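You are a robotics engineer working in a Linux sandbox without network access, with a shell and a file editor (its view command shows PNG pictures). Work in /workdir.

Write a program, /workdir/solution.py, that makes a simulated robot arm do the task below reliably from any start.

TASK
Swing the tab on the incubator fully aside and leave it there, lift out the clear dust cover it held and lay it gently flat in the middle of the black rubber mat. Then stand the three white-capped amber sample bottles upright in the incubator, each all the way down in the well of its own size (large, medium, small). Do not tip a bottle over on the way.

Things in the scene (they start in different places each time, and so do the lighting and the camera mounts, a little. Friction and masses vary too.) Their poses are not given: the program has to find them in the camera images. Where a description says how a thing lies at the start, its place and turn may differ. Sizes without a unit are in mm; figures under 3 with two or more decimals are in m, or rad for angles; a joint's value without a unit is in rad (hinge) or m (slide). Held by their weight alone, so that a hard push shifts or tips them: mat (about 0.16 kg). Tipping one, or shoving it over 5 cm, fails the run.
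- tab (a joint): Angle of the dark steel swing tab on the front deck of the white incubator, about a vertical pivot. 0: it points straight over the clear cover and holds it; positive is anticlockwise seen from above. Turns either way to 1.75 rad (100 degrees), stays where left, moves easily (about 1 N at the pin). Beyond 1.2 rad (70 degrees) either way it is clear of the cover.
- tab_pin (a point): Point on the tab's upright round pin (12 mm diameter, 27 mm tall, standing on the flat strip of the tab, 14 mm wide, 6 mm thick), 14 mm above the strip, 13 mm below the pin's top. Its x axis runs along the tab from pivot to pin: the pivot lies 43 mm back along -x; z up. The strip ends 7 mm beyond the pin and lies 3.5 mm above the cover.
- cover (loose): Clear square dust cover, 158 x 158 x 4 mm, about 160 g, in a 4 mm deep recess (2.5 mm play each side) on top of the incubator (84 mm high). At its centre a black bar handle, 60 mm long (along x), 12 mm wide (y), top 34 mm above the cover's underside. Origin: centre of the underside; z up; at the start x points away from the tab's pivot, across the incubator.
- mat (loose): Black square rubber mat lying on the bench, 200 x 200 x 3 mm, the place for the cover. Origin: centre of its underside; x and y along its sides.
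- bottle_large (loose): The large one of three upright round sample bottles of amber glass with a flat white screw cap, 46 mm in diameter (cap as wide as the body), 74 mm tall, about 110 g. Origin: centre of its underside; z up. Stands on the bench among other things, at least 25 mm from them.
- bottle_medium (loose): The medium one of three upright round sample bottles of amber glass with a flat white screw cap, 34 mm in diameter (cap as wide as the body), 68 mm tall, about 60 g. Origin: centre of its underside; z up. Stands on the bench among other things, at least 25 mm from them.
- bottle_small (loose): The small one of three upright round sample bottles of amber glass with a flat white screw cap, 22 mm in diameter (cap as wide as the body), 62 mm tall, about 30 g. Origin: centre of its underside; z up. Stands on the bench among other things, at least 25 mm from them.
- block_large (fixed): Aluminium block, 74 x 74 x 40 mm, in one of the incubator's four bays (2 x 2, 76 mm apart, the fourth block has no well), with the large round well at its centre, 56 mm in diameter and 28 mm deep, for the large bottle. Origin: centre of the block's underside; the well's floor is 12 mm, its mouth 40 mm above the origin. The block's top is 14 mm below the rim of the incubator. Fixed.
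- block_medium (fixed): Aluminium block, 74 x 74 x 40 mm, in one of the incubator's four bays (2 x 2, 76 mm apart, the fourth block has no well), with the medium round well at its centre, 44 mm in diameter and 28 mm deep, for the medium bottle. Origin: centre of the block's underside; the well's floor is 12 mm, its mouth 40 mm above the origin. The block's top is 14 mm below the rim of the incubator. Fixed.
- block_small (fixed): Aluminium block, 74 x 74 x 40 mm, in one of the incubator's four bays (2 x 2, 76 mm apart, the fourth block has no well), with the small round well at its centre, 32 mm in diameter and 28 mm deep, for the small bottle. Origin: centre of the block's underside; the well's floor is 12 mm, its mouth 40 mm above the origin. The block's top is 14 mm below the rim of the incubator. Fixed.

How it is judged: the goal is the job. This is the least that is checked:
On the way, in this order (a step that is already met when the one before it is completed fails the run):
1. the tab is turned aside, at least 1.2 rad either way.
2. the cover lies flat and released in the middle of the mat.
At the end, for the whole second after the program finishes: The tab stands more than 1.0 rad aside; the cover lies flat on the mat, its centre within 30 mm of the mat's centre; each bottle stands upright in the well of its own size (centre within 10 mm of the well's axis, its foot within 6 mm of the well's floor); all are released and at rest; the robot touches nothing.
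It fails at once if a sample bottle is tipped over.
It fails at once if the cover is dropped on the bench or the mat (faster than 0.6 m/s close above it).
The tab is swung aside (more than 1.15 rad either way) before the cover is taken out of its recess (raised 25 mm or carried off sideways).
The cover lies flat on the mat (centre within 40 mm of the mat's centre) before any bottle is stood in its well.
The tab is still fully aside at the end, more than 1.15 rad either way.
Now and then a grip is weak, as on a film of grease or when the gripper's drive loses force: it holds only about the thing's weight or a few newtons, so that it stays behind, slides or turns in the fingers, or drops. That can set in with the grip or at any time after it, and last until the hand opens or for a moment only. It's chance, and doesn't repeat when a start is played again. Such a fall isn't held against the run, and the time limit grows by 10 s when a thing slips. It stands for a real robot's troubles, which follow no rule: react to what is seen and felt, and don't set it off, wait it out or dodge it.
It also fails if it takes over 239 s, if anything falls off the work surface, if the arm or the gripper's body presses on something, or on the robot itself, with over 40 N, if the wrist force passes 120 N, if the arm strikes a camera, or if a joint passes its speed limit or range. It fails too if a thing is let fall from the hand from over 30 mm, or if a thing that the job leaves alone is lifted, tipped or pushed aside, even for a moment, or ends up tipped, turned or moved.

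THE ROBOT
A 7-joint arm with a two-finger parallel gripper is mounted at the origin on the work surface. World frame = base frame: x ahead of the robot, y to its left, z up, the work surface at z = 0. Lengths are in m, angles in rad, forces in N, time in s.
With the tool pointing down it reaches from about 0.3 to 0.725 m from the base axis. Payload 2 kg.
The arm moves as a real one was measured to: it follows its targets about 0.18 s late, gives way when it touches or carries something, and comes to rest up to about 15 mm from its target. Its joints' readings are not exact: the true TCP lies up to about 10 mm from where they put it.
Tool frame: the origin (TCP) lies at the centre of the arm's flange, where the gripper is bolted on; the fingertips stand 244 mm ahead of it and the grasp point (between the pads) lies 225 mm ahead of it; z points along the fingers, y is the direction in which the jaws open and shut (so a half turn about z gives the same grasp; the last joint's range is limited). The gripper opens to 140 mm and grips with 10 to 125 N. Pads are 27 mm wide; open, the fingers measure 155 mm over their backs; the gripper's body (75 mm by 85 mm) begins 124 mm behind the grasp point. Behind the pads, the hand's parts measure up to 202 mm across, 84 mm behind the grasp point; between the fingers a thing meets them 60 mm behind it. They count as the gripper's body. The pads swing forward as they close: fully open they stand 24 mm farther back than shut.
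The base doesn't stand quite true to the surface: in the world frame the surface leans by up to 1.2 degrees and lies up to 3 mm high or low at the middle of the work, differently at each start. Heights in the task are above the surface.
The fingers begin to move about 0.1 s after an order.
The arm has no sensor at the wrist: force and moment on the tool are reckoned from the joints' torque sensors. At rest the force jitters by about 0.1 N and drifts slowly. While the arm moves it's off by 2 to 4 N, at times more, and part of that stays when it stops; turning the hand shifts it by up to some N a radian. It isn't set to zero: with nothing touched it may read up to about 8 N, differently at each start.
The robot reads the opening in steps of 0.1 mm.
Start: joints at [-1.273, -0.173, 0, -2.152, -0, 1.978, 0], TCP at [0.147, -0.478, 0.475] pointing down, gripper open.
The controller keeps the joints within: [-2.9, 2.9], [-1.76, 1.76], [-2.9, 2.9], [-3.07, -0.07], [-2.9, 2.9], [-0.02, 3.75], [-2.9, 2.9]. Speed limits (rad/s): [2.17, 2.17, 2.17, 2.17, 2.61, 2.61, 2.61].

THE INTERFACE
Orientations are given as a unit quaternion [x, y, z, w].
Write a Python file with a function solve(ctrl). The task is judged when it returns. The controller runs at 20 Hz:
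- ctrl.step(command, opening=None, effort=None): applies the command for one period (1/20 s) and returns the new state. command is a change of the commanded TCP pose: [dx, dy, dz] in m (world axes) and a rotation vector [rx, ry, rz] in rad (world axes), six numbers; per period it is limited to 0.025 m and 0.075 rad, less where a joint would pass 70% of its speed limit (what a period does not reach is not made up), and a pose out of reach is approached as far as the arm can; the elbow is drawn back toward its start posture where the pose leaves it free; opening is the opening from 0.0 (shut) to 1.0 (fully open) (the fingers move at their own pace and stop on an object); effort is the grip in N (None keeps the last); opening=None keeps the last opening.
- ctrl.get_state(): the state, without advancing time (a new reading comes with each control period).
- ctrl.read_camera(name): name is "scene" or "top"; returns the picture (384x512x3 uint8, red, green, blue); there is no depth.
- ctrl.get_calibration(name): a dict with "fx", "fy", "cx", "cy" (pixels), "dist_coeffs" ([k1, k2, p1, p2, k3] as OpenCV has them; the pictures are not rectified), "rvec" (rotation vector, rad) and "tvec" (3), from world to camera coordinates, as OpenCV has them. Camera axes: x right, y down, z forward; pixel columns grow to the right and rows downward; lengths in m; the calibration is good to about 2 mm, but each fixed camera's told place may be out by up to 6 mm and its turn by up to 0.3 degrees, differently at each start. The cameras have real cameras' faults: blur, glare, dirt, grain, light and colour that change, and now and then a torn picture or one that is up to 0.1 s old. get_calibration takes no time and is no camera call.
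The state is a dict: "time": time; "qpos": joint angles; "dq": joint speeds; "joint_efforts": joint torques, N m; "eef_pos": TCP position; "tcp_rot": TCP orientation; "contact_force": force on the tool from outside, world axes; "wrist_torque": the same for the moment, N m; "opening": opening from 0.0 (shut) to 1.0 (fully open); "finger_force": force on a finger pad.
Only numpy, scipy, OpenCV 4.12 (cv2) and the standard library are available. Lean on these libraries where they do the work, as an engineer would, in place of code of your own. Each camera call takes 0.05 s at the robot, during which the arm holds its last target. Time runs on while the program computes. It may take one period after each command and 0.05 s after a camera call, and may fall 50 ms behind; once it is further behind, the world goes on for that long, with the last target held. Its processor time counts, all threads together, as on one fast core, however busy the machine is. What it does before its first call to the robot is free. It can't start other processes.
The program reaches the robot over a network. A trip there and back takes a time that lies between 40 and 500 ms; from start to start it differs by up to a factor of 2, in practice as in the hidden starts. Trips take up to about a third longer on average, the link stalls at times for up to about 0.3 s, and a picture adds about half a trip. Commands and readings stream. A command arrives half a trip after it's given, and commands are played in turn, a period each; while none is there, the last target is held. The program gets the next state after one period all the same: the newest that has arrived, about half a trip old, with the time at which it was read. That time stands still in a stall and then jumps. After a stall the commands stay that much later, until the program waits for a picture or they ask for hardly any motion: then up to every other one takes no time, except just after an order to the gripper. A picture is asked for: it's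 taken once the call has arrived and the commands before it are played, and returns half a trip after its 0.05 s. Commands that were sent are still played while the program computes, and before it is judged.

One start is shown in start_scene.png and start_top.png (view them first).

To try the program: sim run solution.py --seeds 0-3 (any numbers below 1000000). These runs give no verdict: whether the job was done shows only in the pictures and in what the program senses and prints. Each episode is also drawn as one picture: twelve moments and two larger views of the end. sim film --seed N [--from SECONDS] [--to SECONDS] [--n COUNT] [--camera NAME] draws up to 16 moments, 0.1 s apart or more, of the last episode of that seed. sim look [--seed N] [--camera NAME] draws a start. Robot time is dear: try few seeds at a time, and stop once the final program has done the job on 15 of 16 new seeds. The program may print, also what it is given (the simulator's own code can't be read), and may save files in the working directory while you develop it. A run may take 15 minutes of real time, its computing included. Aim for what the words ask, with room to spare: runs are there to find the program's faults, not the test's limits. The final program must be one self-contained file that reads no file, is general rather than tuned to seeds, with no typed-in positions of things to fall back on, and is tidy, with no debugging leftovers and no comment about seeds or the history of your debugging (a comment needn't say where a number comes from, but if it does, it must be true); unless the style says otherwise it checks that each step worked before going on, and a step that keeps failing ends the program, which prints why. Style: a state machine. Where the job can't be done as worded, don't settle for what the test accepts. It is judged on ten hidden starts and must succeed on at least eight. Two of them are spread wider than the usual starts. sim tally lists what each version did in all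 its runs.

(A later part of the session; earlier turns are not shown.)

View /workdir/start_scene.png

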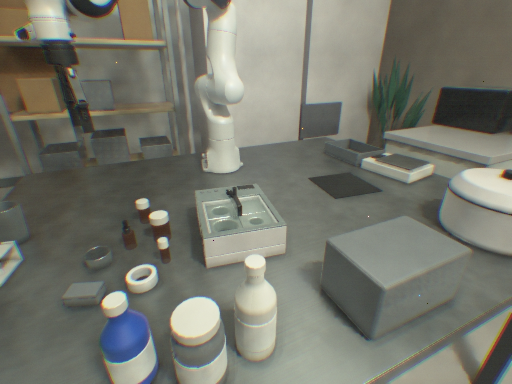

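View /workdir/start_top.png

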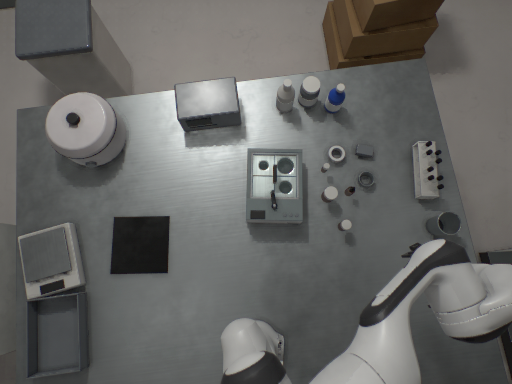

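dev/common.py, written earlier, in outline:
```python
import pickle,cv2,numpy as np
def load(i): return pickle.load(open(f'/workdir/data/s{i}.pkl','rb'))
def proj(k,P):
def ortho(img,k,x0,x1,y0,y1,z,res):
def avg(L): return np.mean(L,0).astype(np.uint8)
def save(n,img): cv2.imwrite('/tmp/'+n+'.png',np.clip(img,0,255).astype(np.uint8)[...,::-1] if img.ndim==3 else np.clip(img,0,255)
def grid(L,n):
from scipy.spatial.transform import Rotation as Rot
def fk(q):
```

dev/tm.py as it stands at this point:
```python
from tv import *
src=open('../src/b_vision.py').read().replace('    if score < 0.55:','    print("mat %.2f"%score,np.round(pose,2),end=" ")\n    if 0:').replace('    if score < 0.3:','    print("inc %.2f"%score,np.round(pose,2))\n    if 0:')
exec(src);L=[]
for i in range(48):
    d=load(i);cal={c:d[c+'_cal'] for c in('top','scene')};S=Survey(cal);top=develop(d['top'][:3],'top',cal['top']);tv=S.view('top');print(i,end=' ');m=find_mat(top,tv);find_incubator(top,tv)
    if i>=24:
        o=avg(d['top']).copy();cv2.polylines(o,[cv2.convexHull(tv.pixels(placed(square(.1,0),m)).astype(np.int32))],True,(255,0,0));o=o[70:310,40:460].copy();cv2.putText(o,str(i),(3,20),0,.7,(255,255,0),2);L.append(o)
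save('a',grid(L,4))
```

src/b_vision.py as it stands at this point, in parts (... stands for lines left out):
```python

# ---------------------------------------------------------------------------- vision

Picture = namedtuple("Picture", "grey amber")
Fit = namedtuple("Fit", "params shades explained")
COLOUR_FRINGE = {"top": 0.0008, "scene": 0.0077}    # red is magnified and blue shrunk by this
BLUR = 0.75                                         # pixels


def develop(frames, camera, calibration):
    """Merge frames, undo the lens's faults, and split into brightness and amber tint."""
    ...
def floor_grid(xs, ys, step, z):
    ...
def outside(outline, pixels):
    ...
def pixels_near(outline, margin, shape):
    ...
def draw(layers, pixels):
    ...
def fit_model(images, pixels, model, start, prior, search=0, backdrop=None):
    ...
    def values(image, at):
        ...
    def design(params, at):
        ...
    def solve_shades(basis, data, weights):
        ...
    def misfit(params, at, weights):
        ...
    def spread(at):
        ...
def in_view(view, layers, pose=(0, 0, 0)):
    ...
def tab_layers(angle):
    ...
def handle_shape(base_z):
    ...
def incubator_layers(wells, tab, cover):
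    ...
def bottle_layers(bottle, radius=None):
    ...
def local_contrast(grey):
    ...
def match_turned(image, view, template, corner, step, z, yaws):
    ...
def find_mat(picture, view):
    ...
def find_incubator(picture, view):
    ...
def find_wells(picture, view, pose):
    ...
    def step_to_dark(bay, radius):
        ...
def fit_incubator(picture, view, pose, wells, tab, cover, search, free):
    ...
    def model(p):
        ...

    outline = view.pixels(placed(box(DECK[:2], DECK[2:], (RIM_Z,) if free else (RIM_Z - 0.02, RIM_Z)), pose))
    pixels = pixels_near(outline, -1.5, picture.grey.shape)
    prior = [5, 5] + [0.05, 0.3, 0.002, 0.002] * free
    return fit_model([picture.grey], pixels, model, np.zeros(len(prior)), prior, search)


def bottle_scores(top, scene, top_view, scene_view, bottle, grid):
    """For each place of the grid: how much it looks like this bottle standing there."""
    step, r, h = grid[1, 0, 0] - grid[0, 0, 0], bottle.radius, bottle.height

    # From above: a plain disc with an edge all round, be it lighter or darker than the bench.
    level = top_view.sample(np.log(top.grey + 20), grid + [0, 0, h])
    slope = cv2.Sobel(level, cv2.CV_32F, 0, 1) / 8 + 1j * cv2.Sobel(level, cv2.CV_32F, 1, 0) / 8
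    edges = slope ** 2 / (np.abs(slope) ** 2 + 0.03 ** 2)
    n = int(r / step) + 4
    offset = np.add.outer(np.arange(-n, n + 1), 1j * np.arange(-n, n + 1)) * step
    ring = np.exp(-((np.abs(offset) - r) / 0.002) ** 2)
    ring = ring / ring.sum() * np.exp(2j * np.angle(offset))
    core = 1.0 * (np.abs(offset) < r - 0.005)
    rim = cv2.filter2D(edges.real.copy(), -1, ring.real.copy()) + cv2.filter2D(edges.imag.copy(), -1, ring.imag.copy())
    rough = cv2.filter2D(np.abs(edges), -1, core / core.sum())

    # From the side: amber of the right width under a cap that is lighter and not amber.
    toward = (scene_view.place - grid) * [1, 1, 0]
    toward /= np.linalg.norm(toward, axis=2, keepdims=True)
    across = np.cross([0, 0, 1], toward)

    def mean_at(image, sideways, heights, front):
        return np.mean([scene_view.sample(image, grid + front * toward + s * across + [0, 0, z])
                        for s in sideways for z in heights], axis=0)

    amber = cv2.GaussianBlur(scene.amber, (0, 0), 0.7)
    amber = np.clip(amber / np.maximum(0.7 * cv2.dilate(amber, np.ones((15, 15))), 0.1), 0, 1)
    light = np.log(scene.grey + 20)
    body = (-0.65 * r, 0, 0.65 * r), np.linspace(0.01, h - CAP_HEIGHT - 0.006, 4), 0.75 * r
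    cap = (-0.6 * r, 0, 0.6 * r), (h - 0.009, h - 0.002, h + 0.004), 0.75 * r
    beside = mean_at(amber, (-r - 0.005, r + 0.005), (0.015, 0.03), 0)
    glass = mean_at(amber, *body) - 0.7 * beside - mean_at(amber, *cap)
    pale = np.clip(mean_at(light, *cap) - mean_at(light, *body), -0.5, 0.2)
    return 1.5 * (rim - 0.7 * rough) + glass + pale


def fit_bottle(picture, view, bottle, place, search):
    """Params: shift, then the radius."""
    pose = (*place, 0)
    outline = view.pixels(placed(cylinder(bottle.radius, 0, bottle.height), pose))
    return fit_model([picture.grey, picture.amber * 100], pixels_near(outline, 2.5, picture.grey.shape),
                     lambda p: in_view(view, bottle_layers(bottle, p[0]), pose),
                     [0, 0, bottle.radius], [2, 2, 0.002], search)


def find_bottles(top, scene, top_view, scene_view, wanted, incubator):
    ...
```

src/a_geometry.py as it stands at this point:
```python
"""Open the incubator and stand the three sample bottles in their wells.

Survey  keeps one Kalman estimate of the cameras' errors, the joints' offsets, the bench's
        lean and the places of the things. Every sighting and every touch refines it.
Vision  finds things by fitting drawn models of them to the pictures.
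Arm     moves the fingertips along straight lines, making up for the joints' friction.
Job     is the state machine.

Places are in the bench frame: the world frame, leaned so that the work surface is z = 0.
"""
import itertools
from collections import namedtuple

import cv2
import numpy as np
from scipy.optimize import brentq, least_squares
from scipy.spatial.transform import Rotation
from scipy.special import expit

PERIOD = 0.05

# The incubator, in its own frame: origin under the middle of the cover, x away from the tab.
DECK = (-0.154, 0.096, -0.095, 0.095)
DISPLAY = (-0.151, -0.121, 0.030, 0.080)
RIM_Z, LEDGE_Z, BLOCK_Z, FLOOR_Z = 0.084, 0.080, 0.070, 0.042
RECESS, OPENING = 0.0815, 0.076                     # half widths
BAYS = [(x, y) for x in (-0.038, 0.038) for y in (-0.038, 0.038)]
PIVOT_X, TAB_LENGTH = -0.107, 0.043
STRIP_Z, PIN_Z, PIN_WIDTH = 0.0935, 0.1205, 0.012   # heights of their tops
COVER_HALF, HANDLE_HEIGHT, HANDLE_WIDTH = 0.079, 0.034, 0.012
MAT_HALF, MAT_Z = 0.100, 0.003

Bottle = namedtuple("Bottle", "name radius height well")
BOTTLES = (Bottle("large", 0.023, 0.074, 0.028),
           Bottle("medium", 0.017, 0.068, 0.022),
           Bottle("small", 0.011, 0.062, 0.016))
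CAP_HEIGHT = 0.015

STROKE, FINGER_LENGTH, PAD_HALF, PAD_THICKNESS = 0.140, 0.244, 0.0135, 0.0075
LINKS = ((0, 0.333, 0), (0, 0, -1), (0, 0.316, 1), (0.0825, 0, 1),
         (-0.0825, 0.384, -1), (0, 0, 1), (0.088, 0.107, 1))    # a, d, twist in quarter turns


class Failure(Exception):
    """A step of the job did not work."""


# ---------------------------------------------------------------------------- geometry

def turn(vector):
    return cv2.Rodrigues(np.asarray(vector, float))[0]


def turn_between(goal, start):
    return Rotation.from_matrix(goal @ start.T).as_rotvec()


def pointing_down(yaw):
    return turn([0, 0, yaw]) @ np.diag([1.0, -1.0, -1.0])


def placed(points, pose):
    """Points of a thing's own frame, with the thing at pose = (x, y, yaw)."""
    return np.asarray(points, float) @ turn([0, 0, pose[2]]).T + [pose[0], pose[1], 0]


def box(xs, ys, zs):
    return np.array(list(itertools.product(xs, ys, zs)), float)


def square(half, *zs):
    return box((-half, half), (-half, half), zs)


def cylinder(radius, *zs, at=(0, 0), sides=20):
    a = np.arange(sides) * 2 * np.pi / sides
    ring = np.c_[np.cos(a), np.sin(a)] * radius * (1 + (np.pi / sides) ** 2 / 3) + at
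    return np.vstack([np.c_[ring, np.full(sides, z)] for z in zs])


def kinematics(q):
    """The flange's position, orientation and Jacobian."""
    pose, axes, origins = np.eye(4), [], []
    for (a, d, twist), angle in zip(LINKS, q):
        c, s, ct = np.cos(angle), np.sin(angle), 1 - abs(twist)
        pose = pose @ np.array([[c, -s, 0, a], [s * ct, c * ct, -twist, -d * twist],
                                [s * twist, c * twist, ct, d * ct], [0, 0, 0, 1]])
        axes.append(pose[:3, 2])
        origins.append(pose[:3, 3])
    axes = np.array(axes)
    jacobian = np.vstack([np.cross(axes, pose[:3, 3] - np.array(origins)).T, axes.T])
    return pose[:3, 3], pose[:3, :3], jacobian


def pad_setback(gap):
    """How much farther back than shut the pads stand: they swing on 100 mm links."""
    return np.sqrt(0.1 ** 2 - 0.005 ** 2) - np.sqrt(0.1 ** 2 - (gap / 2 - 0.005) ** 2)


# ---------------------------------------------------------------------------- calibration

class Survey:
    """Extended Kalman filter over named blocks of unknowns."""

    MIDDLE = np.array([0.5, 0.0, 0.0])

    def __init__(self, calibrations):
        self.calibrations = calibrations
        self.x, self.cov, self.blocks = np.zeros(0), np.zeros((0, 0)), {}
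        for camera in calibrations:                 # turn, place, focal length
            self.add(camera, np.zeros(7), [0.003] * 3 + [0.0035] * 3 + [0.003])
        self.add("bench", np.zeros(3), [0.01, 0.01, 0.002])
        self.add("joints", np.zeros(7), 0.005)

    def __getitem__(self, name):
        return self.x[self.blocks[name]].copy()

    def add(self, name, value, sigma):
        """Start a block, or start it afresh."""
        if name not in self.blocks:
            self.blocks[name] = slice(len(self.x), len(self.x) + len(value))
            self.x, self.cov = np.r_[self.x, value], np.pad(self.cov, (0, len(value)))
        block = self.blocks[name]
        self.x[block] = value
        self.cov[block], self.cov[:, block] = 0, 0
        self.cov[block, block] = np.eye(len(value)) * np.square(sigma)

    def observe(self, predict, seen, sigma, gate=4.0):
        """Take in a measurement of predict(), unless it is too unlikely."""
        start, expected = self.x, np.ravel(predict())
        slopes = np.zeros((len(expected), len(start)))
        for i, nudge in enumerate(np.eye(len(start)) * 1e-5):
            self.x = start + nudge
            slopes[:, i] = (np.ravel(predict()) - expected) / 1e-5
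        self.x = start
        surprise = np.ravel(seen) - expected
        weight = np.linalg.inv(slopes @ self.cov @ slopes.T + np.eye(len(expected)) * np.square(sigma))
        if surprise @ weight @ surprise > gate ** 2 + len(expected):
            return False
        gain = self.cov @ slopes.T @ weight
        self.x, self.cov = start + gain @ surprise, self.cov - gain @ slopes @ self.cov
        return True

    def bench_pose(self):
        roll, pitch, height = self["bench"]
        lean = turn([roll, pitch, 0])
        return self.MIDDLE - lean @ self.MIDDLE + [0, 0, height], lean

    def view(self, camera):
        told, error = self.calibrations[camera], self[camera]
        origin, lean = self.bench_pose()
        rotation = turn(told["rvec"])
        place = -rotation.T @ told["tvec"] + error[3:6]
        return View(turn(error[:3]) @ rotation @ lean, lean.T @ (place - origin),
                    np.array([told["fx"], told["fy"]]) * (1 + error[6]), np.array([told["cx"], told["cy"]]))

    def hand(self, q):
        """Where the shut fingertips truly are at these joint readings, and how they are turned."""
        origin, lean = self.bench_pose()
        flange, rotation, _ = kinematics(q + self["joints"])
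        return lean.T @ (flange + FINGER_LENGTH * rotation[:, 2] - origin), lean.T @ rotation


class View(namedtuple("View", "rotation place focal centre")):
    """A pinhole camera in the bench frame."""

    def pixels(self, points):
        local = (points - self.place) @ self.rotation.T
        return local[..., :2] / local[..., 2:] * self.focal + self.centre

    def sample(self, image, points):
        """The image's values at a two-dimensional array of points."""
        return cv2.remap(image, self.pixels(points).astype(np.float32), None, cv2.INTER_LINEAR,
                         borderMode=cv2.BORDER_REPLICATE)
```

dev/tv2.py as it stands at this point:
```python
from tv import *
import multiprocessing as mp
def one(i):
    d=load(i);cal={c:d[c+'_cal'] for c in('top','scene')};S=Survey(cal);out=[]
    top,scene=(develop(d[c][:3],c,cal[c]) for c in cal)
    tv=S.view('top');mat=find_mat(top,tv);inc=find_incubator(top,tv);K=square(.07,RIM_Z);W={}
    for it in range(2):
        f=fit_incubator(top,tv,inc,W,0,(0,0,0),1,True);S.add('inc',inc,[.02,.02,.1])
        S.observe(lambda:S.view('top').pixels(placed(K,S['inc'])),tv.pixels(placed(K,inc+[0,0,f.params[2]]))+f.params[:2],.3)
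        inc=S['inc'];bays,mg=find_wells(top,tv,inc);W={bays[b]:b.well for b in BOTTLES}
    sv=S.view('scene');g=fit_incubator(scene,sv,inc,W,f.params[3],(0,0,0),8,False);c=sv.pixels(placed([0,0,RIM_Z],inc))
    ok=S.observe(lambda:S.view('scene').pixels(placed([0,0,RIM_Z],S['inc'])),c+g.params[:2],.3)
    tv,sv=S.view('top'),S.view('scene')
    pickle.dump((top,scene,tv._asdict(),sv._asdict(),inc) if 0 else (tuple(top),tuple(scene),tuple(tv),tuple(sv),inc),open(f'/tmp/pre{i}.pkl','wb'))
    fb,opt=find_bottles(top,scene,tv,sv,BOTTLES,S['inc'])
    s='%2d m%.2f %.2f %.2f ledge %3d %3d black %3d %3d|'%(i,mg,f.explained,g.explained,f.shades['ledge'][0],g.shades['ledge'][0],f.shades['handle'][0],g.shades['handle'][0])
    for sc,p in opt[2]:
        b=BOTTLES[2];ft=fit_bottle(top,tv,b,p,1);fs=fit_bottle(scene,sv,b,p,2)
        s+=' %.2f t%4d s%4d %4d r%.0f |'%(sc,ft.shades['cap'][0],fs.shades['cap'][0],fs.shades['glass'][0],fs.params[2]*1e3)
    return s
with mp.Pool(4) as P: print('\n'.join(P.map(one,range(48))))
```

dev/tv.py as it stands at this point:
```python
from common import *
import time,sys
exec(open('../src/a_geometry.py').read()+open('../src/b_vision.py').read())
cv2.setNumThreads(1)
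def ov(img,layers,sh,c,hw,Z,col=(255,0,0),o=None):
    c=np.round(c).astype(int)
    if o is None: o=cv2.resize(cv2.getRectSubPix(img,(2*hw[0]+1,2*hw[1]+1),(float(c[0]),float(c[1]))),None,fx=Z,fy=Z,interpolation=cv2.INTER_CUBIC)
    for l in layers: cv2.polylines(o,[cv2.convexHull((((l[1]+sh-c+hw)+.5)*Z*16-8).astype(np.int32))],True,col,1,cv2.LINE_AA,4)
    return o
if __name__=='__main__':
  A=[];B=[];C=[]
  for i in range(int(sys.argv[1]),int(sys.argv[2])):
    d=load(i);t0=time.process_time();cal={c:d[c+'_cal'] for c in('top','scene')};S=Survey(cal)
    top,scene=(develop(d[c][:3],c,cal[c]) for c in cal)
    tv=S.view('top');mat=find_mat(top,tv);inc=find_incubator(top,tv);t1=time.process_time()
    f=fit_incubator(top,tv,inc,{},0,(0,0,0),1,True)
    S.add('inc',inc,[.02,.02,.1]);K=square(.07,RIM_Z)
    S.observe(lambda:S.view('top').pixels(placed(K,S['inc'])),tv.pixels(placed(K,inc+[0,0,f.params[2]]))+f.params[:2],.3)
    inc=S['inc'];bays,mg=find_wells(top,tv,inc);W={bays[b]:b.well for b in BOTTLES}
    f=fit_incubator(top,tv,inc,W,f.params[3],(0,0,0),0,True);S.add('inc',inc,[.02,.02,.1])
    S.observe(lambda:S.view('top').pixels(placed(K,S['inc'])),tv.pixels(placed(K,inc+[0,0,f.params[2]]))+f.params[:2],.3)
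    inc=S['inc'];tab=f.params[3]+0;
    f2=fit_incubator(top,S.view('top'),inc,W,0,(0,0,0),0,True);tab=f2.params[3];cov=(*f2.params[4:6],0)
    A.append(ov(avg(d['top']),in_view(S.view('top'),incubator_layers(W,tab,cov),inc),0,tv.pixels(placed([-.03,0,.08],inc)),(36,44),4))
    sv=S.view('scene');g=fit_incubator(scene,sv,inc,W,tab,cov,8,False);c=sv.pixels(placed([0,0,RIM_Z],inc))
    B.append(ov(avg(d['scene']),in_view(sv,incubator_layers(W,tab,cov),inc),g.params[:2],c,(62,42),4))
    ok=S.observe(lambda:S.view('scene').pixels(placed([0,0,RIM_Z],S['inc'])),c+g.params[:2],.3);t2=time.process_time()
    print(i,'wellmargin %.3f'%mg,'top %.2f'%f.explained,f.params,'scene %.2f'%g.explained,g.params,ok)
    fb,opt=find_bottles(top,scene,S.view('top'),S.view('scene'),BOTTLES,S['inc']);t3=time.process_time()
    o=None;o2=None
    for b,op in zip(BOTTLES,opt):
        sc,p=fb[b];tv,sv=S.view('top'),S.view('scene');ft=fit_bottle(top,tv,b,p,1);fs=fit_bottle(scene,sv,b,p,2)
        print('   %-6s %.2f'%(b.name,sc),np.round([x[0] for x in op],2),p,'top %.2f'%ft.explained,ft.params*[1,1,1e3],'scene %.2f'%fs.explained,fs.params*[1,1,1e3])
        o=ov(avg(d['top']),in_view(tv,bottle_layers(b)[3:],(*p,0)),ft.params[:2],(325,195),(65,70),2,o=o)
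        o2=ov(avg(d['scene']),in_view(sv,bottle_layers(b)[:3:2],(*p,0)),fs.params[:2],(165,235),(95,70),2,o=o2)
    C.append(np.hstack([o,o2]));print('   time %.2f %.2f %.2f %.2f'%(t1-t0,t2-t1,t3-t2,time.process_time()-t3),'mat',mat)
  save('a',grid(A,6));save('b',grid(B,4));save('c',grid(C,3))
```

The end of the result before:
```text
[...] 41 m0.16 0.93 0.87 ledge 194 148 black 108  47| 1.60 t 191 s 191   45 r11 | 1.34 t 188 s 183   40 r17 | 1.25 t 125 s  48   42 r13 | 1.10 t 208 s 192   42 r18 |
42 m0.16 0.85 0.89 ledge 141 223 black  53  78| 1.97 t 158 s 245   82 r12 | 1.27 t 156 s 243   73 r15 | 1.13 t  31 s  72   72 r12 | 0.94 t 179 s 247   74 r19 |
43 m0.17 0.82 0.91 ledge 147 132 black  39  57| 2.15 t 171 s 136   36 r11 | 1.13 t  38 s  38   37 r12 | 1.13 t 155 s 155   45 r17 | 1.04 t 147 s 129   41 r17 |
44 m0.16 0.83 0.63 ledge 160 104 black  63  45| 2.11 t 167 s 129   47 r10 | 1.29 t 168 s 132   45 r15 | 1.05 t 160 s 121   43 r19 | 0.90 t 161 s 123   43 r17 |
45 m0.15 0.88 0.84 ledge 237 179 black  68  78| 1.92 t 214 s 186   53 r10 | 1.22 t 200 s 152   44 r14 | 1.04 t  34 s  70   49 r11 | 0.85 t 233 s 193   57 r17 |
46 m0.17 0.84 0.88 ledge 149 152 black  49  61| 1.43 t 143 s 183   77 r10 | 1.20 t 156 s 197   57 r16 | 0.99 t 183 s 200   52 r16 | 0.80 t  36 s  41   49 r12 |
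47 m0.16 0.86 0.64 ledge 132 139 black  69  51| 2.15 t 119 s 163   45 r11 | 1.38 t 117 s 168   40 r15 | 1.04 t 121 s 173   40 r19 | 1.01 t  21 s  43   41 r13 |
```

```bash
cd /workdir/dev; python3 - <<'E'
f='../src/b_vision.py';s=open(f).read()
i=s.index("def bottle_scores");j=s.index("    # From above: a plain")
s=s[:i]+'''def bottle_scores(top, scene, bottle, grid):
    """For each place of the grid: how much it looks like this bottle standing there."""
    step, r, h = grid[1, 0, 0] - grid[0, 0, 0], bottle.radius, bottle.height

'''+s[j:]
s=s.replace("top_view.sample(np.log(top.grey + 20), grid + [0, 0, h])","top.view.sample(np.log(top.picture.grey + 20), grid + [0, 0, h])")
s=s.replace("scene_view.place","scene.view.place").replace("scene_view.sample","scene.view.sample").replace("scene.amber","scene.picture.amber").replace("np.log(scene.grey","np.log(scene.picture.grey")
s=s.replace("""    return 1.5 * (rim - 0.7 * rough) + glass + pale
""","""
    # In both: nothing of the cap is much darker than the incubator's white ledge.
    darkest = (cv2.erode(level, core.astype(np.uint8)),
               np.min([mean_at(light, [0], [h - d], 0) for d in (0, 0.004, 0.008)], axis=0))
    dark = sum(np.clip(d - np.log(shot.white + 20) + 0.3, -0.6, 0) for d, shot in zip(darkest, (top, scene)))
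    return 1.5 * (rim - 0.7 * rough + dark) + glass + pale
""")
i=s.index("def fit_bottle")
s=s[:i]+'''def fit_bottle(shot, bottle, place, search):
    """Params: shift, then the radius."""
    pose, (grey, amber) = (*place, 0), shot.picture
    outline = shot.view.pixels(placed(cylinder(bottle.radius, 0, bottle.height), pose))
    return fit_model([grey, amber * 100], pixels_near(outline, 2.5, grey.shape),
                     lambda p: in_view(shot.view, bottle_layers(bottle, p[0]), pose),
                     [0, 0, bottle.radius], [2, 2, 0.002], search)


def find_bottles(top, scene, wanted, incubator):
    """(score, rough place) of each wanted bottle on the bench: the best set in which none overlap."""
    grid = floor_grid((0.15, 0.76), (-0.62, 0.3), 0.002, 0)
    x, y, _ = np.moveaxis(placed(grid - [*incubator[:2], 0], (0, 0, -incubator[2])), 2, 0)
    beside_incubator = (np.abs(y) > DECK[3]) | (x < DECK[0]) | (x > DECK[1])
    options = []
    for bottle in wanted:
        scores, peaks = np.where(beside_incubator, bottle_scores(top, scene, bottle, grid), -9), []
        for _ in range(4):
            best = np.unravel_index(scores.argmax(), scores.shape)
            width_error = abs(fit_bottle(scene, bottle, grid[best][:2], 2).params[2] - bottle.radius)
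            peaks.append((scores[best] - np.clip(150 * (width_error - 0.0015), 0, 0.6), grid[best][:2]))
            scores[np.linalg.norm(grid - grid[best], axis=2) < 0.025] = -9
        options.append(peaks)
    sets = [s for s in itertools.product(*options)
            if all(np.linalg.norm(a[1] - b[1]) > 0.035 for a, b in itertools.combinations(s, 2))]
    return dict(zip(wanted, max(sets, key=lambda s: sum(score for score, _ in s)))), options

'''
s=s.replace('Fit = namedtuple','Shot = namedtuple("Shot", "picture view white")\nFit = namedtuple').replace("CAP_HEIGHT = 0.015","CAP_HEIGHT = 0.015")
open(f,'w').write(s)
s=open('tv2.py').read()
i=s.index("    pickle.dump");j=s.index("    return s")
s=s[:i]+'''    T,C=Shot(top,tv,f.shades['ledge'][0]),Shot(scene,sv,g.shades['ledge'][0])
    fb,opt=find_bottles(T,C,BOTTLES,S['inc']);s='%2d'%i
    for b,op in zip(BOTTLES,opt):
        others=[sc for sc,p in op if all(np.linalg.norm(p-fb[k][1])>.03 for k in BOTTLES)]
        s+=' | %.2f (%5.2f)'%(fb[b][0],max(others+[-1]))
    global CAP_HEIGHT
    b=BOTTLES[0];r=[]
    for CAP_HEIGHT in (.014,.016,.018,.020,.022): r.append(fit_bottle(C,b,fb[b][1],2).explained)
    s+=' cap %d'%(14+2*np.argmax(r));b=BOTTLES[2];r=[]
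    import tv as TV
    for h in (.012,.014,.016,.018,.020,.022): TV.CAP_HEIGHT=h;r.append([fit_bottle(C,b,fb[b][1],2).explained for b in BOTTLES])
    TV.CAP_HEIGHT=.015;s+=str(12+2*np.argmax(r,0))
    o=o2=None
    for b in BOTTLES:
        p=fb[b][1];o2=ov(avg(d['scene']),in_view(sv,bottle_layers(b)[:3:2],(*p,0)),fit_bottle(C,b,p,2).params[:2],(160,235),(105,65),2,o=o2)
        S.add(b.name,p,.01)
        for cam,sh in (('top',T),('scene',C)):
            ft=fit_bottle(sh,b,p,2);z=b.height if cam=='top' else .045
            seen=sh.view.pixels(np.r_[p,z])+ft.params[:2];pred=lambda:S.view(cam).pixels(np.r_[S[b.name],z]);e=seen-pred()
            if not S.observe(pred,seen,.4): s+=' REJ'+b.name+cam
            if cam=='scene': s+=str(e.round(1))
    s+=str(S['bench']*1e3);save('o%d'%i,o2)
'''+s[j:]+"\nsave('a',grid([cv2.imread('/tmp/o%d.png'%i)[...,::-1] for i in [12,15,18]+list(range(24,48))],5))\n"
open('tv2.py','w').write(s)
E
OMP_NUM_THREADS=1 python3 tv2.py
```

View /tmp/a.png

```text
 0 | 1.94 ( 0.36) | 1.81 ( 0.39) | 1.97 (-1.00) cap 14[18 20 20][-0.9  1. ][-0.8  0.7][-0.2 -0.1][ 7.5806 -1.907   1.2283]
 1 | 1.87 ( 0.39) | 1.68 ( 0.42) | 1.57 (-1.00) cap 14[20 22 20][-3.6  2.3][-0.3 -1.1][ 0.2 -0.1][ 0.768  8.613 -0.986]
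 2 | 2.15 ( 0.38) | 2.07 ( 0.49) | 1.95 (-1.00) cap 14[20 20 20][1.5 1.7][1.1 1.4][1.4 0.6][16.181  -3.2472 -0.6352]
 3 | 2.12 ( 0.12) | 2.12 ( 0.56) | 2.20 (-1.00) cap 14[20 16 20][0.9 1.7][0.5 1.5][ 0.3 -0.7][  6.6174 -14.478   -0.941 ]
 4 | 1.81 ( 0.78) | 1.70 ( 1.04) | 1.59 ( 0.85) cap 14[14 12 22][-1.7 -0.6][-0.7 -1.1][0.3 0.2][-4.6107  8.9303  0.7442]
 5 | 1.91 (-0.03) | 1.88 ( 0.54) | 2.13 (-1.00) cap 14[20 18 20][-2.   4.9][-0.6 -0.1][-0.2 -0.2][14.6671  0.8524 -0.3449]
 6 | 2.22 ( 0.63) | 1.78 ( 0.78) | 1.25 (-1.00) cap 14[20 14 12][ 0.3 -0.5][ 0. -1.][ 0.  -0.4][0.4911 9.2256 0.2118]
 7 | 2.24 (-0.07) | 2.18 ( 0.67) | 1.97 (-1.00) cap 14[20 20 20][-0.   2.7][0.3 0.8][0.3 0.3][12.2857 -6.4111  0.106 ]
 8 | 1.86 ( 0.54) | 1.82 ( 0.37) | 1.81 (-1.00) cap 14[22 20 20][0.5 0.2][ 0.6 -1.1][0.  0.2][-1.9643  5.7076 -0.8689]
 9 | 2.26 ( 0.07) | 2.20 ( 0.66) | 1.92 (-1.00) cap 14[20 20 20][ 1.  -1.6][-0.6 -0.1][ 1.2 -0.2][-5.1938  1.7941  0.0087]
10 | 2.23 (-0.12) | 2.17 (-0.19) | 1.94 (-1.00) cap 14[20 20 20][-0.6 -0.1][-0.3  0. ][0.3 0.8][3.7565 2.8668 0.1336]
11 | 1.71 ( 0.11) | 1.45 ( 0.74) | 1.93 ( 0.46) cap 14[20 20 12][-0.8 -0.5][ 0.1 -0.2][0.7 2. ][ 5.3381  9.0447 -0.6216]
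12 | 2.14 (-0.03) | 1.58 ( 0.25) | 1.18 ( 0.42) cap 14[20 20 20][ 0.1 -0.9][0.8 0.1][-0.1  1.7][-6.2241 -8.8047 -0.9758]
13 | 2.23 ( 0.40) | 2.24 ( 0.31) | 2.00 (-1.00) cap 14[20 18 20][ 0.5 -0.3][ 0.5 -0.4][ 0.8 -0. ][-0.422   3.0909 -0.1769]
14 | 2.12 ( 0.50) | 1.53 ( 0.67) | 1.12 ( 0.20) cap 14[20 20 20][0.3 0.3][ 1.  -0.7][-0.1 -0.4][-2.6427 -1.828  -0.5415]
15 | 1.76 (-0.24) | 1.35 ( 0.33) | 1.08 (-1.00) cap 14[20 20 18][-0.3  4.2][-1.  0.][-0.6 -0. ][15.629  -4.1906 -0.9776]
16 | 0.99 ( 0.33) | 1.32 (-0.04) | 2.03 ( 0.45) cap 14[22 20 18][-0.5 -1. ][ 1.5 -0.6][ 0.6 -0.3][-7.5608  3.0452 -0.6198]
17 | 2.04 ( 0.27) | 1.74 ( 0.61) | 1.32 (-1.00) cap 14[20 20 18][-1.7  1.8][-0.9  0.7][-0.3  0.4][12.5534 -5.7528 -0.3955]
18 | 1.31 ( 0.15) | 1.15 ( 0.45) | 1.24 ( 1.23) cap 14[12 20 12][-0.4  1.4][ 0.2 -0.3][-0.5 -1.7][ 3.8574 11.6463 -0.1873]
19 | 1.30 (-0.05) | 1.95 (-0.13) | 1.89 (-1.00) cap 14[18 20 18][-0.2  1.7][-0.6 -0.3][-0.5  0.8][ 8.0279 -1.7038  0.1465]
20 | 2.10 ( 0.10) | 1.57 ( 0.78) | 1.75 (-1.00) cap 14[22 20 22][ 0.6 -1.8][ 0.6 -1.4][ 0.  -0.1][-12.3635   3.0384  -0.0879]
21 | 2.00 ( 0.36) | 2.27 ( 0.35) | 2.06 ( 0.51) cap 14[20 20 20][-0.  -1.1][-0.1  0.4][ 0.1 -0.7][-5.909   8.5028  0.7215]
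22 | 2.10 ( 0.37) | 2.19 ( 0.21) | 1.95 ( 0.22) cap 14[20 20 20][ 2.8 -1.4][ 0.2 -0.4][ 0.1 -0. ][-3.2002  3.9627 -0.5267]
23 | 1.63 ( 0.41) | 1.81 ( 0.57) | 1.95 ( 0.66) cap 14[20 20 18][ 0.9 -0.6][ 1.1 -0.9][-0.3  1.2][-6.9468 -4.6195 -0.0018]
24 | 2.23 (-0.01) | 1.90 ( 0.51) | 1.99 (-1.00) cap 14[20 20 20][-0.8  1.5][-0.5  1.3][ 0.1 -0.2][10.9353 -2.688  -0.828 ]
25 | 1.68 ( 0.74) | 1.27 ( 0.87) | 1.87 ( 0.17) cap 14[20 20 18][-0.2 -2.3][-0.  -0.2][-0.3 -0.6][-10.7872  11.9786  -1.0624]
26 | 2.03 ( 0.12) | 2.07 ( 0.76) | 1.73 ( 0.88) cap 14[12 20 22][ 0.2 -0.6][-0.6 -0.3][0.1 0.3][-3.1927  2.9956 -1.1093]
27 | 1.75 ( 0.49) | 1.98 ( 0.57) | 1.81 (-1.00) cap 14[20 20 18][1.8 1.9][0.9 0.3][-0.4  1.1][11.0329 -8.0452 -0.4811]
28 | 1.85 ( 0.53) | 1.65 ( 0.28) | 1.37 (-1.00) cap 14[20 20 20][0.  0.8][ 1.  -0.2][-0.3 -0.1][ 3.9839 -1.746  -0.3086]
29 | 2.19 ( 0.31) | 1.98 ( 0.15) | 2.01 ( 0.16) cap 14[20 20 18][-1.1 -2.3][-0.4 -0.4][0.  0.1][-16.3128   3.3753  -0.45  ]
30 | 1.58 ( 0.55) | 1.53 ( 0.60) | 1.72 ( 0.66) cap 14[18 20 20][-1.1 -2.8][-0.7  0.5][ 0.4 -0.7][-12.177   -5.9986  -0.5076]
31 | 1.71 (-0.06) | 2.13 ( 0.09) | 1.83 (-1.00) cap 14[20 20 20][0.2 0.2][0.4 0.7][-0.2  1. ][  3.2768 -11.831    0.6121]
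32 | 2.33 ( 0.48) | 2.22 ( 0.54) | 2.06 (-1.00) cap 14[20 20 20][-1.2 -0.4][-0.1  0.4][-0.4 -0.2][-3.3431 -3.445   0.3437]
33 | 2.33 ( 0.39) | 2.10 ( 0.34) | 0.89 ( 0.03) cap 14[20 20 20][-0.1 -1.5][ 0.6 -0.2][ 0.8 -1. ][-4.9683 13.5863 -0.2147]
34 | 2.02 ( 0.25) | 1.53 ( 0.69) | 2.06 ( 0.03) cap 14[20 20 18][-0.4  0.4][-0.1 -0.2][-0.6  0. ][-0.1531  0.4242 -0.24  ]
35 | 1.82 ( 0.44) | 1.97 ( 0.88) | 1.91 ( 0.81) cap 14[22 22 12][0.5 1.1][-0.4 -1.1][ 0.2 -0.4][ 3.4814 -0.1204 -0.2526]
36 | 2.20 ( 0.11) | 2.15 ( 0.09) | 1.76 ( 0.15) cap 14[18 22 18][ 2.  -1.2][-0.3 -0.2][0.5 0.4][-4.3315  3.8917 -0.5085]
37 | 2.06 ( 0.73) | 1.93 ( 0.77) | 2.17 ( 0.10) cap 14[20 18 20][ 1.1 -3.9][-0.3  0.1][-0.5  0. ][-17.3087   4.0577  -0.7094]
38 | 1.49 ( 0.42) | 1.41 ( 0.17) | 1.38 ( 0.49) cap 14[18 20 18][ 0.  -0.8][-0.2 -0. ][-0.  -0.1][-6.1004  1.6412 -0.0018]
39 | 1.07 (-0.16) | 1.55 ( 0.19) | 1.13 ( 0.64) cap 14[20 20 20][-0.3  0.5][0.5 3. ][0.2 0.6][12.0081 -6.3971 -0.4419]
40 | 2.35 ( 0.26) | 1.93 ( 0.86) | 1.82 (-1.00) cap 14[20 20 20][-1.3 -1.2][-1.1 -0.6][-0.5 -0.2][-11.8064   7.3545   0.1353]
41 | 1.66 ( 0.39) | 2.17 ( 0.53) | 1.60 ( 0.54) cap 14[20 20 20][-0.8 -2.6][-0.9  0. ][ 0. -0.][-12.3898  -2.1508   0.3228]
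42 | 1.51 ( 0.46) | 2.06 ( 0.49) | 1.97 (-1.00) cap 14[20 22 16][-0.   1.1][0.  0.3][ 0.4 -0. ][ 7.4433 -2.2958  0.3542]
43 | 2.28 ( 0.31) | 2.19 ( 0.41) | 1.90 (-1.00) cap 14[20 20 20][-1.4 -1.1][-0.1  0.2][0.4 0.2][-4.536  -3.7237  0.7657]
44 | 2.15 ( 0.33) | 2.23 ( 0.60) | 2.11 (-1.00) cap 14[18 20 20][-0.2  0.3][-0.1 -0.3][-0.2 -1.1][-4.5337 -3.6882 -0.4116]
45 | 1.96 ( 0.45) | 1.98 ( 0.71) | 1.92 ( 0.45) cap 14[22 22 20][ 0.5 -0.5][0.5 0.3][0.4 0.2][-0.2921 -0.8728  1.0419]
46 | 2.11 ( 0.74) | 1.69 ( 0.67) | 1.38 ( 0.03) cap 14[22 22 20][-0.3 -1.6][ 0.4 -0.5][-0.2 -0.7][-11.5906   0.4608  -0.3901]
47 | 2.21 ( 0.24) | 2.35 ( 0.26) | 2.15 (-1.00) cap 14[20 20 18][ 0.4 -0.4][ 0.6 -0.2][0.8 0.1][-2.5563  4.6922 -0.6726]
```

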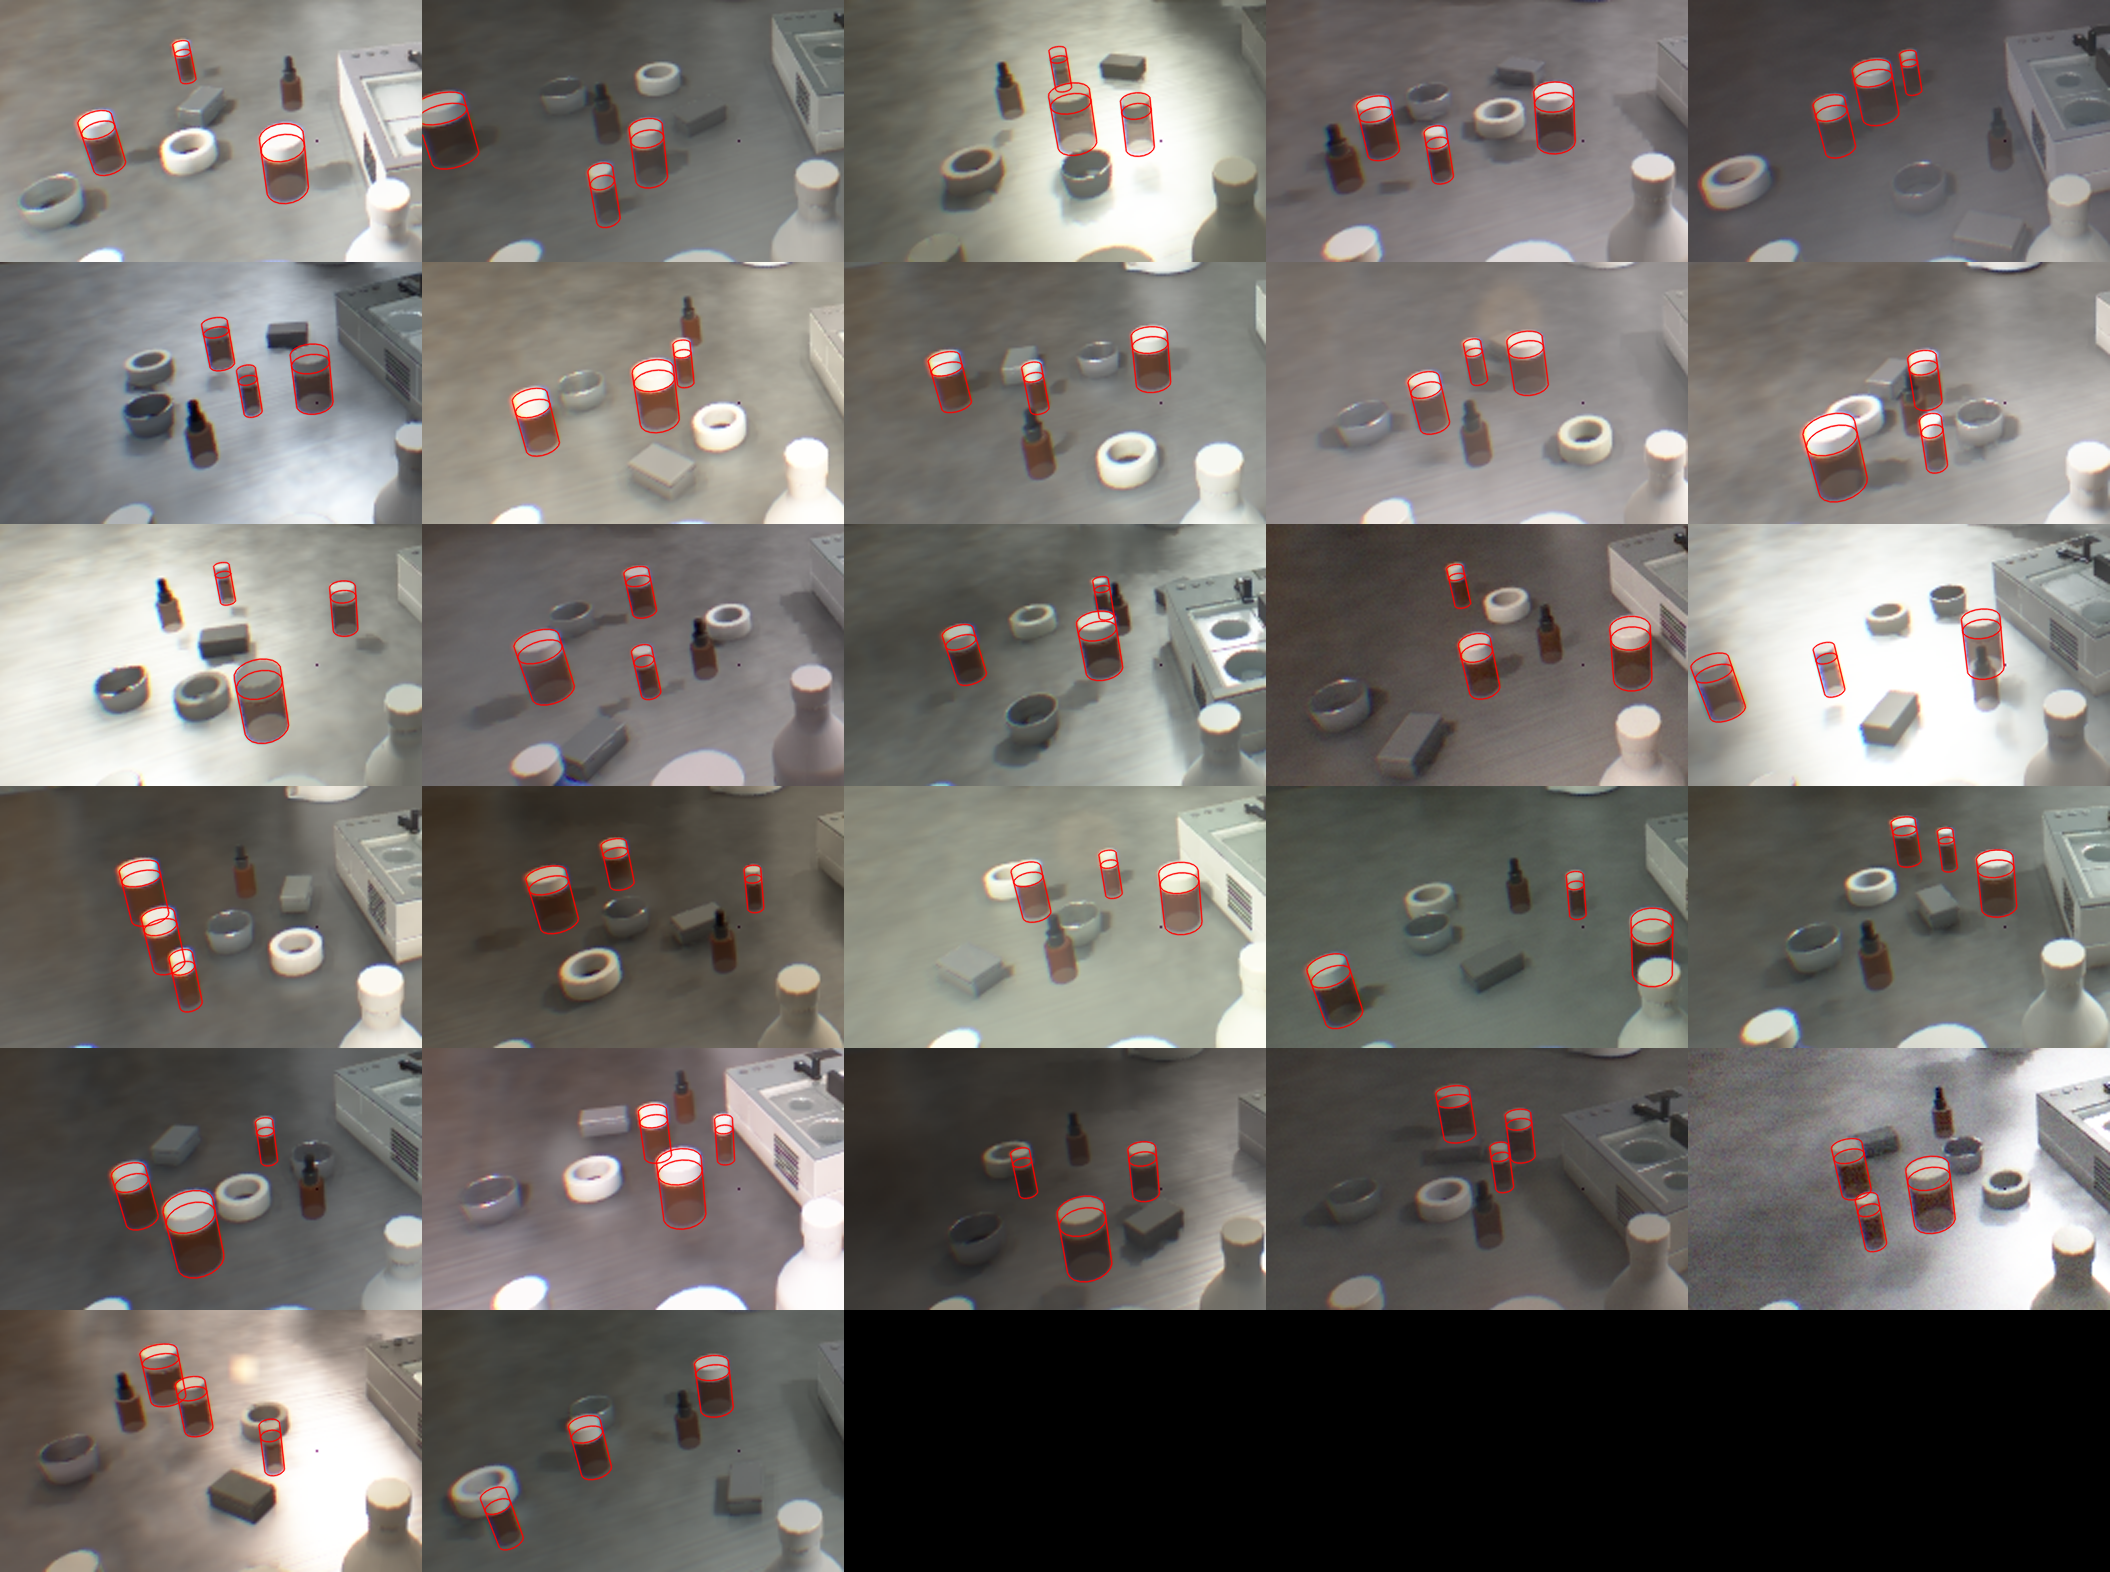

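```bash
cd /workdir/src; sed -i 's/CAP_HEIGHT = 0.015/CAP_HEIGHT = 0.020/' a_geometry.py; cat > c_arm.py <<'E'

# ---------------------------------------------------------------------------- arm

class Slipped(Failure):
    """The thing in the hand is no longer held as it was."""


class Arm:
    """Moves the fingertips in the bench frame.

    The arm is a soft spring toward its target, and its joints stick until that spring overcomes
    their friction. So the target is led ahead of the planned joints by just that torque. The
    figures below were fitted to logged moves.
    """

    JOINT_SPRING = np.array([38.0, 25, 43, 22, 29, 24, 10])
    TOOL_SPRING = np.array([400.0, 400, 400, 15, 15, 15])
    FRICTION = 0.92 * np.array([0.72, 1.0, 0.64, 1.15, 0.87, 0.44, 0.52])
    BIAS = np.array([0.06, 0.48, 0.15, 0.157, -0.07, -0.04, 0.137])
    ELBOW_PULL = 0.0375     # per period
    PRESLIDE = 0.0008       # planned joint travel over which the friction lead builds up

    def __init__(self, ctrl, survey):
        self.ctrl, self.survey = ctrl, survey
        self.state = ctrl.get_state()
        self.planned = np.array(self.state["qpos"], float)
        self.target = self.planned.copy()           # mirrors the controller's joint target
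        self.sent = kinematics(self.target)[:2]
        self.sliding = np.zeros(7)                  # share of each joint's friction being led
        self.trim = np.zeros(7)                     # torque found wanting at the last stop
        self.load = 0.0
        self.trip = 0.6
        self.opening, self.effort = 1.0, 20.0
        self.held_gap = None
        self.last_order = self.state["time"]

    @property
    def gap(self):
        return self.state["opening"] * STROKE

    @property
    def tip(self):
        return self.survey.hand(self.state["qpos"])[0]

    def spring(self, jacobian):
        return jacobian.T @ (self.TOOL_SPRING[:, None] * jacobian) + np.diag(self.JOINT_SPRING)

    def plan(self, tip, rotation):
        """Advance the planned joints to a pose. The elbow drifts as its pull and friction let it."""
        here, turned = self.survey.hand(self.planned)
        jacobian = kinematics(self.planned)[2]
        spin = turn_between(rotation, turned)
        change = np.linalg.pinv(jacobian) @ np.r_[tip - here - np.cross(spin, FINGER_LENGTH * turned[:, 2]), spin]
        elbow = np.linalg.svd(jacobian)[2][-1]
        lead = self.target - self.ELBOW_PULL * self.target[2] * elbow[2] * elbow - self.planned

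        def sliding(drift):
            return np.clip(self.sliding + (change + drift * elbow) / self.PRESLIDE, -1, 1)

        drift = brentq(lambda d: elbow @ (self.JOINT_SPRING * (lead - d * elbow) + self.BIAS - self.trim
                                          - self.FRICTION * sliding(d)), -2, 2)
        self.sliding = sliding(drift)
        self.planned = self.planned + change + drift * elbow

    def step(self, tip, rotation):
        self.plan(tip, rotation)
        jacobian = kinematics(self.planned)[2]
        torque = self.FRICTION * self.sliding - self.BIAS + self.trim + jacobian[2] * self.load
        flange, turned, _ = kinematics(self.planned + np.linalg.solve(self.spring(jacobian), torque))
        command = np.r_[flange - self.sent[0], turn_between(turned, self.sent[1])]
        command /= max(1, np.linalg.norm(command[:3]) / 0.024, np.linalg.norm(command[3:]) / 0.072,
                       np.abs(np.linalg.pinv(jacobian) @ command).max() / 0.065)
        self.sent = self.sent[0] + command[:3], turn(command[3:]) @ self.sent[1]
        for pull in (self.ELBOW_PULL, 0):
            flange, turned, jacobian = kinematics(self.target)
            elbow = -pull * self.target[2] * np.eye(7)[2]
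            error = np.r_[self.sent[0] - flange, turn_between(self.sent[1], turned)]
            self.target = self.target + elbow + np.linalg.pinv(jacobian) @ (error - jacobian @ elbow)
        self.state = self.ctrl.step(command, self.opening, self.effort)
        if self.held_gap is not None and abs(self.gap - self.held_gap) > 0.004:
            self.held_gap, self.load = None, 0.0
            raise Slipped("the fingers lost their hold")

    def follow(self, path, duration, stop=None):
        """Run along path(0..1) -> (tip, rotation), gently at both ends, or until stop() says so."""
        for u in np.linspace(0, 1, max(int(duration / PERIOD), 4) + 1)[1:]:
            self.step(*path(u * u * (3 - 2 * u)))
            self.last_order = self.state["time"]
            if stop and stop():
                return True
        return False

    def move(self, tip, rotation=None, speed=0.2, stop=None):
        start, turned = self.survey.hand(self.planned)
        way = np.asarray(tip) - start
        spin = np.zeros(3) if rotation is None else turn_between(rotation, turned)
        length = np.linalg.norm(way)
        if length > 0.15:
            self.trim = np.zeros(7)
        duration = max(length / speed, np.linalg.norm(spin) / 0.8, 2.5 * np.sqrt(length))
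        return self.follow(lambda u: (start + u * way, turn(u * spin) @ turned), duration, stop)

    def rest(self):
        """Wait until the readings show that the last order has been played out."""
        pose, recent = self.survey.hand(self.planned), []
        earliest = self.last_order + self.trip + 0.25
        while self.state["time"] < earliest + 2:
            self.step(*pose)
            now, seen = self.state["time"], np.r_[self.tip, self.gap]
            recent.append((now, seen))
            before = [old for time, old in recent if time < now - 0.14]
            if now > earliest and before and np.linalg.norm(seen - before[-1]) < 0.0004:
                return

    def adopt(self):
        """Plan on from where the arm truly is; what the friction can't account for becomes trim."""
        jacobian = kinematics(self.planned)[2]
        miss = np.linalg.pinv(jacobian) @ jacobian @ (self.state["qpos"] - self.planned)
        sliding = self.sliding - self.spring(jacobian) @ miss / self.FRICTION
        self.sliding = np.clip(sliding, -1, 1)
        self.trim = self.trim + (sliding - self.sliding) * self.FRICTION
        self.planned = self.planned + miss

    def settle(self, tip, rotation, tolerance=0.001):
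        """Close in on a pose in free space."""
        for _ in range(4):
            self.rest()
            here, turned = self.survey.hand(self.state["qpos"])
            true_enough = np.linalg.norm(turn_between(rotation, turned)) < 0.015
            if np.linalg.norm((here - tip) * [1, 1, 0.6]) < tolerance and true_enough:
                return
            self.adopt()
            self.move(tip, None if true_enough else rotation, speed=0.05)
        self.rest()
        if np.linalg.norm(self.tip - tip) > tolerance + 0.003:
            raise Failure("the arm does not reach its target")

    def set_gap(self, gap, effort=20.0):
        self.opening, self.effort = gap / STROKE, effort
        self.held_gap, self.load = None, 0.0
        self.last_order = self.state["time"] + 0.1

    def read_camera(self, camera):
        before = self.state["time"]
        frame = self.ctrl.read_camera(camera)
        self.state = self.ctrl.get_state()
        return frame, self.state["time"] - before

E
cd ../dev; cat > ta.py <<'E'
from common import *
exec(''.join(open('../src/'+f).read() for f in('a_geometry.py','b_vision.py','c_arm.py')))
import time
class Mock:
    def __init__(s,rng,v):
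        s.q=np.array([-1.273,-0.173,0,-2.152,0,1.978,0]);s.qd=s.q.copy();s.v=np.zeros(7);s.p,s.R,_=kinematics(s.q);s.t=0;s.buf=[s.qd]*8;s.out=[]
        s.f=np.array([0.72,1.0,0.64,1.15,0.87,0.44,0.52])*(1+v*rng.uniform(-1,1,7));s.b=Arm.BIAS+v*rng.uniform(-1,1,7)*.5;s.out=[s.st()]*4;s.tr=[]
    def st(s): return dict(time=s.t,qpos=s.q.copy(),opening=1.)
    def get_state(s): return s.out[0]
    def step(s,c,o,e):
        s.p=s.p+c[:3];s.R=turn(c[3:])@s.R
        for g in(.0375,0,0):
            p,R,J=kinematics(s.qd);z=-g*s.qd[2]*np.eye(7)[2];s.qd=s.qd+z+np.linalg.pinv(J)@(np.r_[s.p-p,turn_between(s.R,R)]-J@z)
        s.buf=s.buf[1:]+[s.qd];J=kinematics(s.q)[2];A=J[:3].T@J[:3];C=J[3:].T@J[3:];h=.025
        Kp=400*A+15*C+np.diag(Arm.JOINT_SPRING);Kd=27*A+1.15*C+np.diag([3.8,6.5,5,5.2,2.7,1,1]);M=2.4*A+.03*np.eye(7);H=M/h+Kd+h*Kp
        for k in range(2):
            r=M@s.v/h+Kp@(s.buf[0]-s.q)+s.b
            for it in range(12):
                for j in range(7):
                    w=r[j]-H[j]@s.v+H[j,j]*s.v[j];s.v[j]=np.sign(w)*max(abs(w)-s.f[j],0)/H[j,j]
            s.q=s.q+h*s.v
        s.t+=.05;s.out=s.out[1:]+[s.st()];p,R,_=kinematics(s.q);s.tr.append(p+.244*R[:,2]);return s.out[0]
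for v in(0,.1,.25):
  rng=np.random.default_rng(1);res=[]
  for k in range(4):
    m=Mock(rng,v);a=Arm(m,Survey({}));a.trip=.4
    for n in range(5):
        g=np.array([rng.uniform(.4,.65),rng.uniform(-.4,.3),.12]);R=pointing_down(rng.uniform(-.7,.7))
        a.move(g+[0,0,.08],R,.25);a.move(g,R,.1);t0=m.t;a.rest();e0=np.linalg.norm(a.tip-g);a.settle(g,R);t1=m.t-t0;e1=np.linalg.norm(a.tip-g);n0=len(m.tr)
        a.move(g-[0,0,.05],None,.04);a.rest();e2=np.linalg.norm(np.array(m.tr[n0:])[:,:2]-g[:2],axis=1).max();n0=len(m.tr)
        a.move(g+[0,0,.08],None,.08);a.rest();e3=np.linalg.norm(np.array(m.tr[n0:n0+35])[:,:2]-g[:2],axis=1).max()
        res.append([e0*1e3,t1,e1*1e3,e2*1e3,e3*1e3])
  print(v,np.mean(res,0),np.max(res,0))
E
OMP_NUM_THREADS=1 python3 ta.py
```

```text
0 [0.8203 1.0675 0.643  0.6961 1.4684] [1.3468 2.2    0.9987 1.031  2.4825]
0.1 [0.7444 1.1325 0.6093 0.8836 1.4511] [1.2269 1.9    1.1115 1.1239 3.4992]
0.25 [1.0882 1.7975 0.6219 1.1913 1.6986] [2.2045 4.75   1.1007 1.8133 4.9525]
```

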